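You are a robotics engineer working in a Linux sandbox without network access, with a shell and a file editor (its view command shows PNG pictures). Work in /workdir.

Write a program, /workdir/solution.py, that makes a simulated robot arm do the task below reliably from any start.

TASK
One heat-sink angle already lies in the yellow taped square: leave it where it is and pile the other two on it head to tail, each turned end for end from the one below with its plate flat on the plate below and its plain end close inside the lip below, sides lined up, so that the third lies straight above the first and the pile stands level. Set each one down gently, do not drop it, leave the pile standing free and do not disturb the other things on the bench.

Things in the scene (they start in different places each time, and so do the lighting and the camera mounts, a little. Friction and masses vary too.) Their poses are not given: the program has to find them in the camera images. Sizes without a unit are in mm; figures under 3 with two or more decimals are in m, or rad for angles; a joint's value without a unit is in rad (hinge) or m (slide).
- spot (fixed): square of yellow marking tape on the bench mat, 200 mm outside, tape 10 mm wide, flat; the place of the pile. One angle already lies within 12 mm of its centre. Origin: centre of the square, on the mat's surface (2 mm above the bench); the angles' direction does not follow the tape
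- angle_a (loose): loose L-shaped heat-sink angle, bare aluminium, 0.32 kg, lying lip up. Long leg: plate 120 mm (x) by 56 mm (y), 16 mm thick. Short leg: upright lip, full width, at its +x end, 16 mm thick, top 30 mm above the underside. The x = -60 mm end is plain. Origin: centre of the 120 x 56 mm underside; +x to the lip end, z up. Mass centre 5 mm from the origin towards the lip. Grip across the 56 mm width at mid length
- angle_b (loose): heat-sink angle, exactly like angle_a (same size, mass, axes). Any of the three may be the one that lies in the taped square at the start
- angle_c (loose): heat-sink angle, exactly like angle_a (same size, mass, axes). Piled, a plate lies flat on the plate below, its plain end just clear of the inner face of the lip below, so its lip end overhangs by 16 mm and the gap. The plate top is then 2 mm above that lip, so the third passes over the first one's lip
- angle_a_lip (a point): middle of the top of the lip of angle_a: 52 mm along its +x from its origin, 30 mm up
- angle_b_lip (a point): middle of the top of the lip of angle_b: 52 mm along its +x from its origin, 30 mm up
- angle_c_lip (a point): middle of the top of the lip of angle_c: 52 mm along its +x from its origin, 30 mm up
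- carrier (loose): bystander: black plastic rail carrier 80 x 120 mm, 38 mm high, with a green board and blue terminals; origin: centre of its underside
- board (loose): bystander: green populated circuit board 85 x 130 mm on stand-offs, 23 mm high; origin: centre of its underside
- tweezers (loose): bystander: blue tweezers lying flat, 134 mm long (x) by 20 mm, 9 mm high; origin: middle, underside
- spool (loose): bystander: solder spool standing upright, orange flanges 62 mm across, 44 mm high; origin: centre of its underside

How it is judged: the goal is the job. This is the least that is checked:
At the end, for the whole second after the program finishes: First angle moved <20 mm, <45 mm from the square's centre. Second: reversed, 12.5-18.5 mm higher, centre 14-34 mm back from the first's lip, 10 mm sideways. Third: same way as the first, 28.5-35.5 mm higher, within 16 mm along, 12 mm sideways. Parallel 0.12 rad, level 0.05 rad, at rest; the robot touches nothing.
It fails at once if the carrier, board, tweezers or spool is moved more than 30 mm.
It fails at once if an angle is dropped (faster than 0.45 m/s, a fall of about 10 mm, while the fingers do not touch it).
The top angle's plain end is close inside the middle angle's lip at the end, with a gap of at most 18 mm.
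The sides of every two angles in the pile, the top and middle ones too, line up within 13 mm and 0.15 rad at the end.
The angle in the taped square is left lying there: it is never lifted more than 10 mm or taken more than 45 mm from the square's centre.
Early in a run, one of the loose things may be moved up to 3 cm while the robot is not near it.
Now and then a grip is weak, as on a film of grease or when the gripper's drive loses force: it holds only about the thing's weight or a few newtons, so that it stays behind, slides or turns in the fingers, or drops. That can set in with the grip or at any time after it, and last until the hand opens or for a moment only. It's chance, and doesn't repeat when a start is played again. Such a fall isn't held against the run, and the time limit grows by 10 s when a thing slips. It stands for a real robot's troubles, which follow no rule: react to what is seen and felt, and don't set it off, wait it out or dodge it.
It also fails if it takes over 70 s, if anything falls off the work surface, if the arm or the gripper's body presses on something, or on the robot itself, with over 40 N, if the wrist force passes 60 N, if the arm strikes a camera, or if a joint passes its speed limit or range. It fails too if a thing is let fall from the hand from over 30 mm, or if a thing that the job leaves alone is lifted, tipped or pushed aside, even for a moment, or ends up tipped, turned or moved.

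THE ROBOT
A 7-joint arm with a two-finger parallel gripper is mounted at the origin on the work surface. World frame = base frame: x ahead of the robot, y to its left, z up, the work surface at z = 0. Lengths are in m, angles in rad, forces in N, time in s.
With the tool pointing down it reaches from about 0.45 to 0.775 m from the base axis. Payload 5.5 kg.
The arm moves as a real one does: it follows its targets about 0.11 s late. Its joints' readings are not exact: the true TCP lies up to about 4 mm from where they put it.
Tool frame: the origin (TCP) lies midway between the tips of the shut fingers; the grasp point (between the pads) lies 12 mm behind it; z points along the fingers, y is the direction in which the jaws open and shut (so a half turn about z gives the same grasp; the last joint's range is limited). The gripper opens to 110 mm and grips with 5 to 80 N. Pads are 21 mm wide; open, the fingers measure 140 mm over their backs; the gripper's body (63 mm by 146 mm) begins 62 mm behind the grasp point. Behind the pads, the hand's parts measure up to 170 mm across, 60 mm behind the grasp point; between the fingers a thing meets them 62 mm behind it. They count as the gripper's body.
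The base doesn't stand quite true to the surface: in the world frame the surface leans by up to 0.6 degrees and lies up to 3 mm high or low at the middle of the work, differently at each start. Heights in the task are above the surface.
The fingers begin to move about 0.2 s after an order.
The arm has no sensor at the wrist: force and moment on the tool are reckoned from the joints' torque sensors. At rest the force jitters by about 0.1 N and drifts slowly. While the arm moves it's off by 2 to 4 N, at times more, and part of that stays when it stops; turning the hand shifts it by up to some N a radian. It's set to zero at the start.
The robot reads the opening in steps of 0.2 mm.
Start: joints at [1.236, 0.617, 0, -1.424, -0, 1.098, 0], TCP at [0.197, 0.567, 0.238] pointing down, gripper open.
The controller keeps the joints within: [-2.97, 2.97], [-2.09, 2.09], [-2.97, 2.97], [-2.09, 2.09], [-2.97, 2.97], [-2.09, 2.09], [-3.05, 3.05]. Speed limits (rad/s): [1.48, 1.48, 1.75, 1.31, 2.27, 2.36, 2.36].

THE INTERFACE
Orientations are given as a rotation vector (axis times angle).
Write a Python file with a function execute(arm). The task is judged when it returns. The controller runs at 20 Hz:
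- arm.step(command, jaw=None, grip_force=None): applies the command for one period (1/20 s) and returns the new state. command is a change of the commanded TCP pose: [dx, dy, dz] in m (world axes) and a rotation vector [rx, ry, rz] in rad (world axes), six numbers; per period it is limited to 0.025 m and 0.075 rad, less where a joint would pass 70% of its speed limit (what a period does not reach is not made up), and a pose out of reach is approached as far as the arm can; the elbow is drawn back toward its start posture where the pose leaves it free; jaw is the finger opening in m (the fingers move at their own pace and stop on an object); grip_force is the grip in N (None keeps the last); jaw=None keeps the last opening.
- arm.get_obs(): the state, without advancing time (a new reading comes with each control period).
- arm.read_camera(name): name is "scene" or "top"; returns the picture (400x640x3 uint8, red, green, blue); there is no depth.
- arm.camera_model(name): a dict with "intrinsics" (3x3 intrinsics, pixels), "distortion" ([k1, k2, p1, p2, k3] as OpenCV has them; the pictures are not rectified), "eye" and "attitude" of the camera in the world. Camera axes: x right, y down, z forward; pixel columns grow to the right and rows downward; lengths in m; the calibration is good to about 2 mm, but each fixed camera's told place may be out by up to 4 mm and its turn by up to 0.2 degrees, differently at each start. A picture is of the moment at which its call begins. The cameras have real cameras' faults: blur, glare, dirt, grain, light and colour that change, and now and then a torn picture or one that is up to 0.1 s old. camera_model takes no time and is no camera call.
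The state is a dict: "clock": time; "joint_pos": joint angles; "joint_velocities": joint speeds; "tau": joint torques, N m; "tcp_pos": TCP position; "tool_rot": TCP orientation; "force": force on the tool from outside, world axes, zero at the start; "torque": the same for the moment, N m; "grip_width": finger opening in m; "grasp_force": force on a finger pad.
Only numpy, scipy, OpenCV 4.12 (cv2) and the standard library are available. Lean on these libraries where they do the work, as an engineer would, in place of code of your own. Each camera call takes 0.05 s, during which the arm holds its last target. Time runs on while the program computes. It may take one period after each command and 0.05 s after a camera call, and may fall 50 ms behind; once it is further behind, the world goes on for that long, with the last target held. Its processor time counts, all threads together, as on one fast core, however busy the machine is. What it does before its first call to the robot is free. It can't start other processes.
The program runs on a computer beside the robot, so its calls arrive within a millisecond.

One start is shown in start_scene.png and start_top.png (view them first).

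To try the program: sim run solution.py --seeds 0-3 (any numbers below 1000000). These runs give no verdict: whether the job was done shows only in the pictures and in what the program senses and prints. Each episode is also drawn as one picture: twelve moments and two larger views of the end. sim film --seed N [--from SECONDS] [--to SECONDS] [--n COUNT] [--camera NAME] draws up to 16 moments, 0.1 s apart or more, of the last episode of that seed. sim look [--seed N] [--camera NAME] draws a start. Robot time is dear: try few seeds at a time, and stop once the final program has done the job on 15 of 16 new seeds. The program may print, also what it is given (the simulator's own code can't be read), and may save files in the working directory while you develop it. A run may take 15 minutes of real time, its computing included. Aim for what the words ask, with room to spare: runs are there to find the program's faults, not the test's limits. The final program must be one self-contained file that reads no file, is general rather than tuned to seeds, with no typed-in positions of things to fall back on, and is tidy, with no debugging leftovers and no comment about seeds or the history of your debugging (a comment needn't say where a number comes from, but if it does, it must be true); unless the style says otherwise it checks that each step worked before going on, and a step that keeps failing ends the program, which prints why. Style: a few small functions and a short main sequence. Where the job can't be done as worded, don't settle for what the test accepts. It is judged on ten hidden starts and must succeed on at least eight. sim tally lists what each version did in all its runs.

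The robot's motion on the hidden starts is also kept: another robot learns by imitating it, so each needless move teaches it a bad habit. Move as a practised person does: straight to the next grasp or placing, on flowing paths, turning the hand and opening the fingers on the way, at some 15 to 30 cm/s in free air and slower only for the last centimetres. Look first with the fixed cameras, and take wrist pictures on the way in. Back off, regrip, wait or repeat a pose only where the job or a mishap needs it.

View /workdir/start_scene.png

View /workdir/start_top.png

```bash
cd /workdir; ls -la; sim --help; sim run --help; sim look --help; sim film --help; nproc; python3 -V
```

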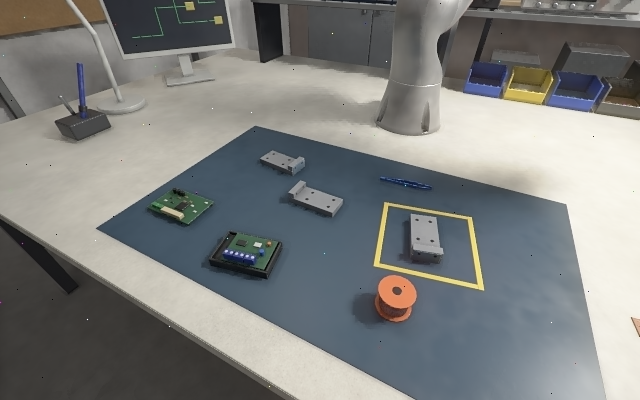

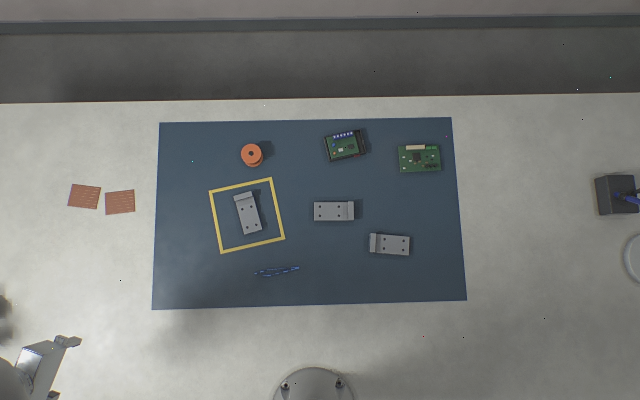

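```text
total 528
drwxr-xr-x  3 agent agent   4096 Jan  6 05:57 .
drwxr-xr-x 23 root  root    4096 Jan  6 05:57 ..
drwxr-xr-x  2 agent agent   4096 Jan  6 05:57 pics
-rw-r--r--  1 agent agent 242070 Jan  1  1970 start_scene.png
-rw-r--r--  1 agent agent 278934 Jan  1  1970 start_top.png
usage: sim [-h] {run,look,film,tally} ...

positional arguments:
  {run,look,film,tally}

options:
  -h, --help            show this help message and exit
usage: sim run [-h] [--seeds SEEDS] [--film] program

positional arguments:
  program

options:
  -h, --help     show this help message and exit
  --seeds SEEDS
  --film
usage: sim look [-h] [--seed SEED] [--camera CAMERA]

options:
  -h, --help       show this help message and exit
  --seed SEED
  --camera CAMERA
usage: sim film [-h] [--seed SEED] [--from START] [--to STOP] [--n N]
                [--camera CAMERA]

options:
  -h, --help       show this help message and exit
  --seed SEED
  --from START
  --to STOP
  --n N
  --camera CAMERA
4
Python 3.13.15
```

```bash
cd /workdir; mkdir -p data; cat > probe.py <<'E'
import numpy as np, pickle, time, os
def execute(arm):
    d={'obs':arm.get_obs()}
    for n in ('scene','top'):
        d[n+'_m']=arm.camera_model(n)
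        d[n]=[arm.read_camera(n) for _ in range(4)]
    k=len(os.listdir('data'))
    pickle.dump(d,open(f'data/p{time.time():.3f}.pkl','wb'))
    print(d['obs'],d['scene_m'],d['top_m'])
E
sim run probe.py --seeds 0-5; ls data pics
```

```text
seed 0: ran (1.7 s)
  peaks (forces smoothed over 0.04 s; joint_speed as a share of its limit): {'wrist_N': 0.04, 'joint_speed': 0.0}
  printed:
    {'clock': 0.0, 'joint_pos': array([ 1.23599729e+00,  6.17298641e-01,  5.23324102e-06, -1.42439846e+00,
           -1.34215271e-07,  1.09829326e+00,  5.28333628e-06]), 'joint_velocities': array([-9.98829085e-04, -7.26136340e-04, -3.70936826e-04, -3.34076418e-04,
            3.27002857e-04,  1.10905319e-03,  9.04514282e-05]), 'tau': array([-1.52957023e-01, -6.05851723e+01, -6.72879456e-01,  2.45896007e+01,
           -6.52899392e-01,  3.00934082e-02,  2.12154165e-02]), 'tcp_pos': array([0.19715432, 0.56671389, 0.23751161]), 'tool_rot': array([-1.81949783e+00,  2.55946027e+00,  1.46141283e-03]), 'force': array([0., 0., 0.]), 'torque': array([-0.00192328, -0.00124405, -0.00289292]), 'grasp_force': 0.0, 'grip_width': 0.110504} {'intrinsics': array([[290.55555556,   0.        , 319.77777778],
           [  0.        , 290.55555556, 199.77777778],
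           [  0.        ,   0.        ,   1.        ]]), 'distortion': array([0., 0., 0., 0., 0.]), 'eye': array([1.02240229, 0.16309892, 0.48416389]), 'attitude': array([-1.3789038 , -2.12596912,  0.9141566 ])} {'intrinsics': array([[384.85,   0.  , 319.5 ],
           [  0.  , 384.85, 199.5 ],
           [  0.  ,   0.  ,   1.  ]]), 'distortion': array([-0.,  0.,  0.,  0.,  0.]), 'eye': array([ 0.40390069, -0.03881992,  1.17908737]), 'attitude': array([-2.12198915,  2.13518343, -0.18323311])}
seed 1: ran (1.7 s)
  peaks (forces smoothed over 0.04 s; joint_speed as a share of its limit): {'wrist_N': 0.02, 'joint_speed': 0.0}
  printed:
    {'clock': 0.0, 'joint_pos': array([ 1.23600056e+00,  6.17301734e-01,  6.25628933e-07, -1.42440183e+00,
            9.51082228e-07,  1.09830233e+00, -1.41291995e-06]), 'joint_velocities': array([-6.71200448e-04, -1.49654799e-05,  9.21216387e-04,  6.07908515e-04,
            3.88120141e-04,  3.47166758e-04,  5.05752717e-04]), 'tau': array([-4.92420888e-01, -6.02766801e+01, -8.21934684e-01,  2.47522210e+01,
           -6.51954939e-01,  9.83642253e-03,  2.08532873e-02]), 'tcp_pos': array([0.19715316, 0.56670951, 0.23750855]), 'tool_rot': array([-1.81951190e+00,  2.55946458e+00,  1.44511025e-03]), 'force': array([0., 0., 0.]), 'torque': array([ 0.00285476, -0.00653157,  0.00193243]), 'grasp_force': 0.0, 'grip_width': 0.110504} {'intrinsics': array([[290.55555556,   0.        , 319.77777778],
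           [  0.        , 290.55555556, 199.77777778],
           [  0.        ,   0.        ,   1.        ]]), 'distortion': array([0., 0., 0., 0., 0.]), 'eye': array([1.02789978, 0.14403431, 0.44026884]), 'attitude': array([-1.42180664, -2.03771226,  0.92628944])} {'intrinsics': array([[384.85,   0.  , 319.5 ],
           [  0.  , 384.85, 199.5 ],
           [  0.  ,   0.  ,   1.  ]]), 'distortion': array([-0.,  0.,  0.,  0.,  0.]), 'eye': array([ 0.39860439, -0.0217816 ,  1.20063588]), 'attitude': array([-2.10804038,  2.15097173, -0.18617463])}
seed 2: ran (1.7 s)
  peaks (forces smoothed over 0.04 s; joint_speed as a share of its limit): {'wrist_N': 0.04, 'joint_speed': 0.0}
  printed:
    {'clock': 0.0, 'joint_pos': array([ 1.23600505e+00,  6.17301818e-01,  2.75046516e-06, -1.42439874e+00,
           -2.75937067e-06,  1.09830500e+00,  8.57201866e-07]), 'joint_velocities': array([ 5.11493281e-04,  2.44180808e-04,  3.75686386e-04, -8.87417324e-04,
            5.73543407e-04, -1.00827608e-05,  4.40727208e-05]), 'tau': array([-6.65201778e-02, -6.06483382e+01, -6.55012051e-01,  2.45587666e+01,
           -6.41280930e-01,  3.79545884e-02, -3.68699150e-03]), 'tcp_pos': array([0.1971506 , 0.56671111, 0.2375096 ]), 'tool_rot': array([-1.81951827e+00,  2.55945825e+00,  1.44276650e-03]), 'force': array([0., 0., 0.]), 'torque': array([ 0.00071896,  0.00375087, -0.00204287]), 'grasp_force': 0.0, 'grip_width': 0.110504} {'intrinsics': array([[290.55555556,   0.        , 319.77777778],
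           [  0.        , 290.55555556, 199.77777778],
           [  0.        ,   0.        ,   1.        ]]), 'distortion': array([0., 0., 0., 0., 0.]), 'eye': array([1.04143822, 0.16708293, 0.46978741]), 'attitude': array([-1.37665842, -2.12181948,  0.96047322])} {'intrinsics': array([[384.85,   0.  , 319.5 ],
           [  0.  , 384.85, 199.5 ],
           [  0.  ,   0.  ,   1.  ]]), 'distortion': array([-0.,  0.,  0.,  0.,  0.]), 'eye': array([ 0.3962267 , -0.01286525,  1.20132391]), 'attitude': array([-2.15400171,  2.11854838, -0.213517  ])}
seed 3: ran (1.7 s)
  peaks (forces smoothed over 0.04 s; joint_speed as a share of its limit): {'wrist_N': 0.04, 'joint_speed': 0.0}
  printed:
    {'clock': 0.0, 'joint_pos': array([ 1.23600171e+00,  6.17301215e-01, -5.74814922e-07, -1.42439921e+00,
            5.46522733e-06,  1.09830054e+00,  1.82139206e-06]), 'joint_velocities': array([ 3.81754819e-04,  7.07263707e-04, -2.56309367e-04, -2.26642093e-04,
           -4.91375440e-05, -8.17239447e-04,  1.95245743e-04]), 'tau': array([ 5.01152691e-01, -6.05966188e+01, -3.77815831e-01,  2.45559637e+01,
           -6.15172353e-01,  4.77542577e-02,  2.57535416e-02]), 'tcp_pos': array([0.19715266, 0.56671158, 0.2375098 ]), 'tool_rot': array([-1.81950415e+00,  2.55946753e+00,  1.45385211e-03]), 'force': array([0., 0., 0.]), 'torque': array([-0.00189997, -0.0026413 , -0.00403901]), 'grasp_force': 0.0, 'grip_width': 0.110504} {'intrinsics': array([[290.55555556,   0.        , 319.77777778],
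           [  0.        , 290.55555556, 199.77777778],
           [  0.        ,   0.        ,   1.        ]]), 'distortion': array([0., 0., 0., 0., 0.]), 'eye': array([1.03617177, 0.15309082, 0.471948  ]), 'attitude': array([-1.40478696, -2.10951858,  0.92984078])} {'intrinsics': array([[384.85,   0.  , 319.5 ],
           [  0.  , 384.85, 199.5 ],
           [  0.  ,   0.  ,   1.  ]]), 'distortion': array([-0.,  0.,  0.,  0.,  0.]), 'eye': array([ 0.39968007, -0.02490851,  1.19925219]), 'attitude': array([-2.15694959,  2.10924639, -0.15614735])}
seed 4: ran (1.7 s)
  peaks (forces smoothed over 0.04 s; joint_speed as a share of its limit): {'wrist_N': 0.04, 'joint_speed': 0.0}
  printed:
    {'clock': 0.0, 'joint_pos': array([ 1.23600137e+00,  6.17301852e-01,  1.90888378e-06, -1.42439646e+00,
            1.68724273e-06,  1.09830016e+00, -5.43812868e-06]), 'joint_velocities': array([-2.50703164e-04, -3.19673449e-04, -3.70763571e-04,  1.63847849e-04,
            2.94233379e-04, -4.02098660e-04, -2.59984127e-05]), 'tau': array([-3.26175232e-01, -6.03056482e+01, -7.74556018e-01,  2.47339671e+01,
           -6.69672988e-01,  3.21297890e-02, -9.29209303e-03]), 'tcp_pos': array([0.19715287, 0.56671289, 0.2375104 ]), 'tool_rot': array([-1.81951596e+00,  2.55945526e+00,  1.45364774e-03]), 'force': array([0., 0., 0.]), 'torque': array([ 0.00750212, -0.00538834,  0.00805642]), 'grasp_force': 0.0, 'grip_width': 0.110504} {'intrinsics': array([[290.55555556,   0.        , 319.77777778],
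           [  0.        , 290.55555556, 199.77777778],
           [  0.        ,   0.        ,   1.        ]]), 'distortion': array([0., 0., 0., 0., 0.]), 'eye': array([1.04137387, 0.18095919, 0.46734104]), 'attitude': array([-1.3971932, -2.0520768,  0.9678263])} {'intrinsics': array([[384.85,   0.  , 319.5 ],
           [  0.  , 384.85, 199.5 ],
           [  0.  ,   0.  ,   1.  ]]), 'distortion': array([-0.,  0.,  0.,  0.,  0.]), 'eye': array([ 0.39639729, -0.0331245 ,  1.20755277]), 'attitude': array([-2.13467739,  2.10914758, -0.17706109])}
seed 5: ran (1.7 s)
  peaks (forces smoothed over 0.04 s; joint_speed as a share of its limit): {'wrist_N': 0.03, 'joint_speed': 0.0}
  printed:
    {'clock': 0.0, 'joint_pos': array([ 1.23600215e+00,  6.17298296e-01,  9.63598782e-07, -1.42440430e+00,
            2.35097009e-06,  1.09829619e+00, -6.44092088e-06]), 'joint_velocities': array([-6.90087796e-04, -8.17715708e-04,  4.61295759e-04, -5.65357195e-04,
            1.47358454e-05, -1.58780780e-03, -5.16285551e-04]), 'tau': array([-1.95793326e-01, -6.07038678e+01, -7.03157057e-01,  2.45115364e+01,
           -6.63948722e-01,  3.55000852e-02,  3.06682461e-02]), 'tcp_pos': array([0.19715208, 0.56671096, 0.23750973]), 'tool_rot': array([-1.81951703e+00,  2.55945485e+00,  1.45341921e-03]), 'force': array([0., 0., 0.]), 'torque': array([-0.00063402,  0.00169706,  0.0027204 ]), 'grasp_force': 0.0, 'grip_width': 0.110504} {'intrinsics': array([[290.55555556,   0.        , 319.77777778],
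           [  0.        , 290.55555556, 199.77777778],
           [  0.        ,   0.        ,   1.        ]]), 'distortion': array([0., 0., 0., 0., 0.]), 'eye': array([1.0277783 , 0.1483065 , 0.46776584]), 'attitude': array([-1.35421719, -2.1217507 ,  0.91767352])} {'intrinsics': array([[384.85,   0.  , 319.5 ],
           [  0.  , 384.85, 199.5 ],
           [  0.  ,   0.  ,   1.  ]]), 'distortion': array([-0.,  0.,  0.,  0.,  0.]), 'eye': array([ 0.3977999 , -0.02016921,  1.18968083]), 'attitude': array([-2.12165688,  2.15162586, -0.19219716])}
6 run
data:
p1799215102.370.pkl
p1799215103.193.pkl
p1799215104.565.pkl
p1799215104.915.pkl
p1799215111.855.pkl
p1799215111.996.pkl

pics:
```

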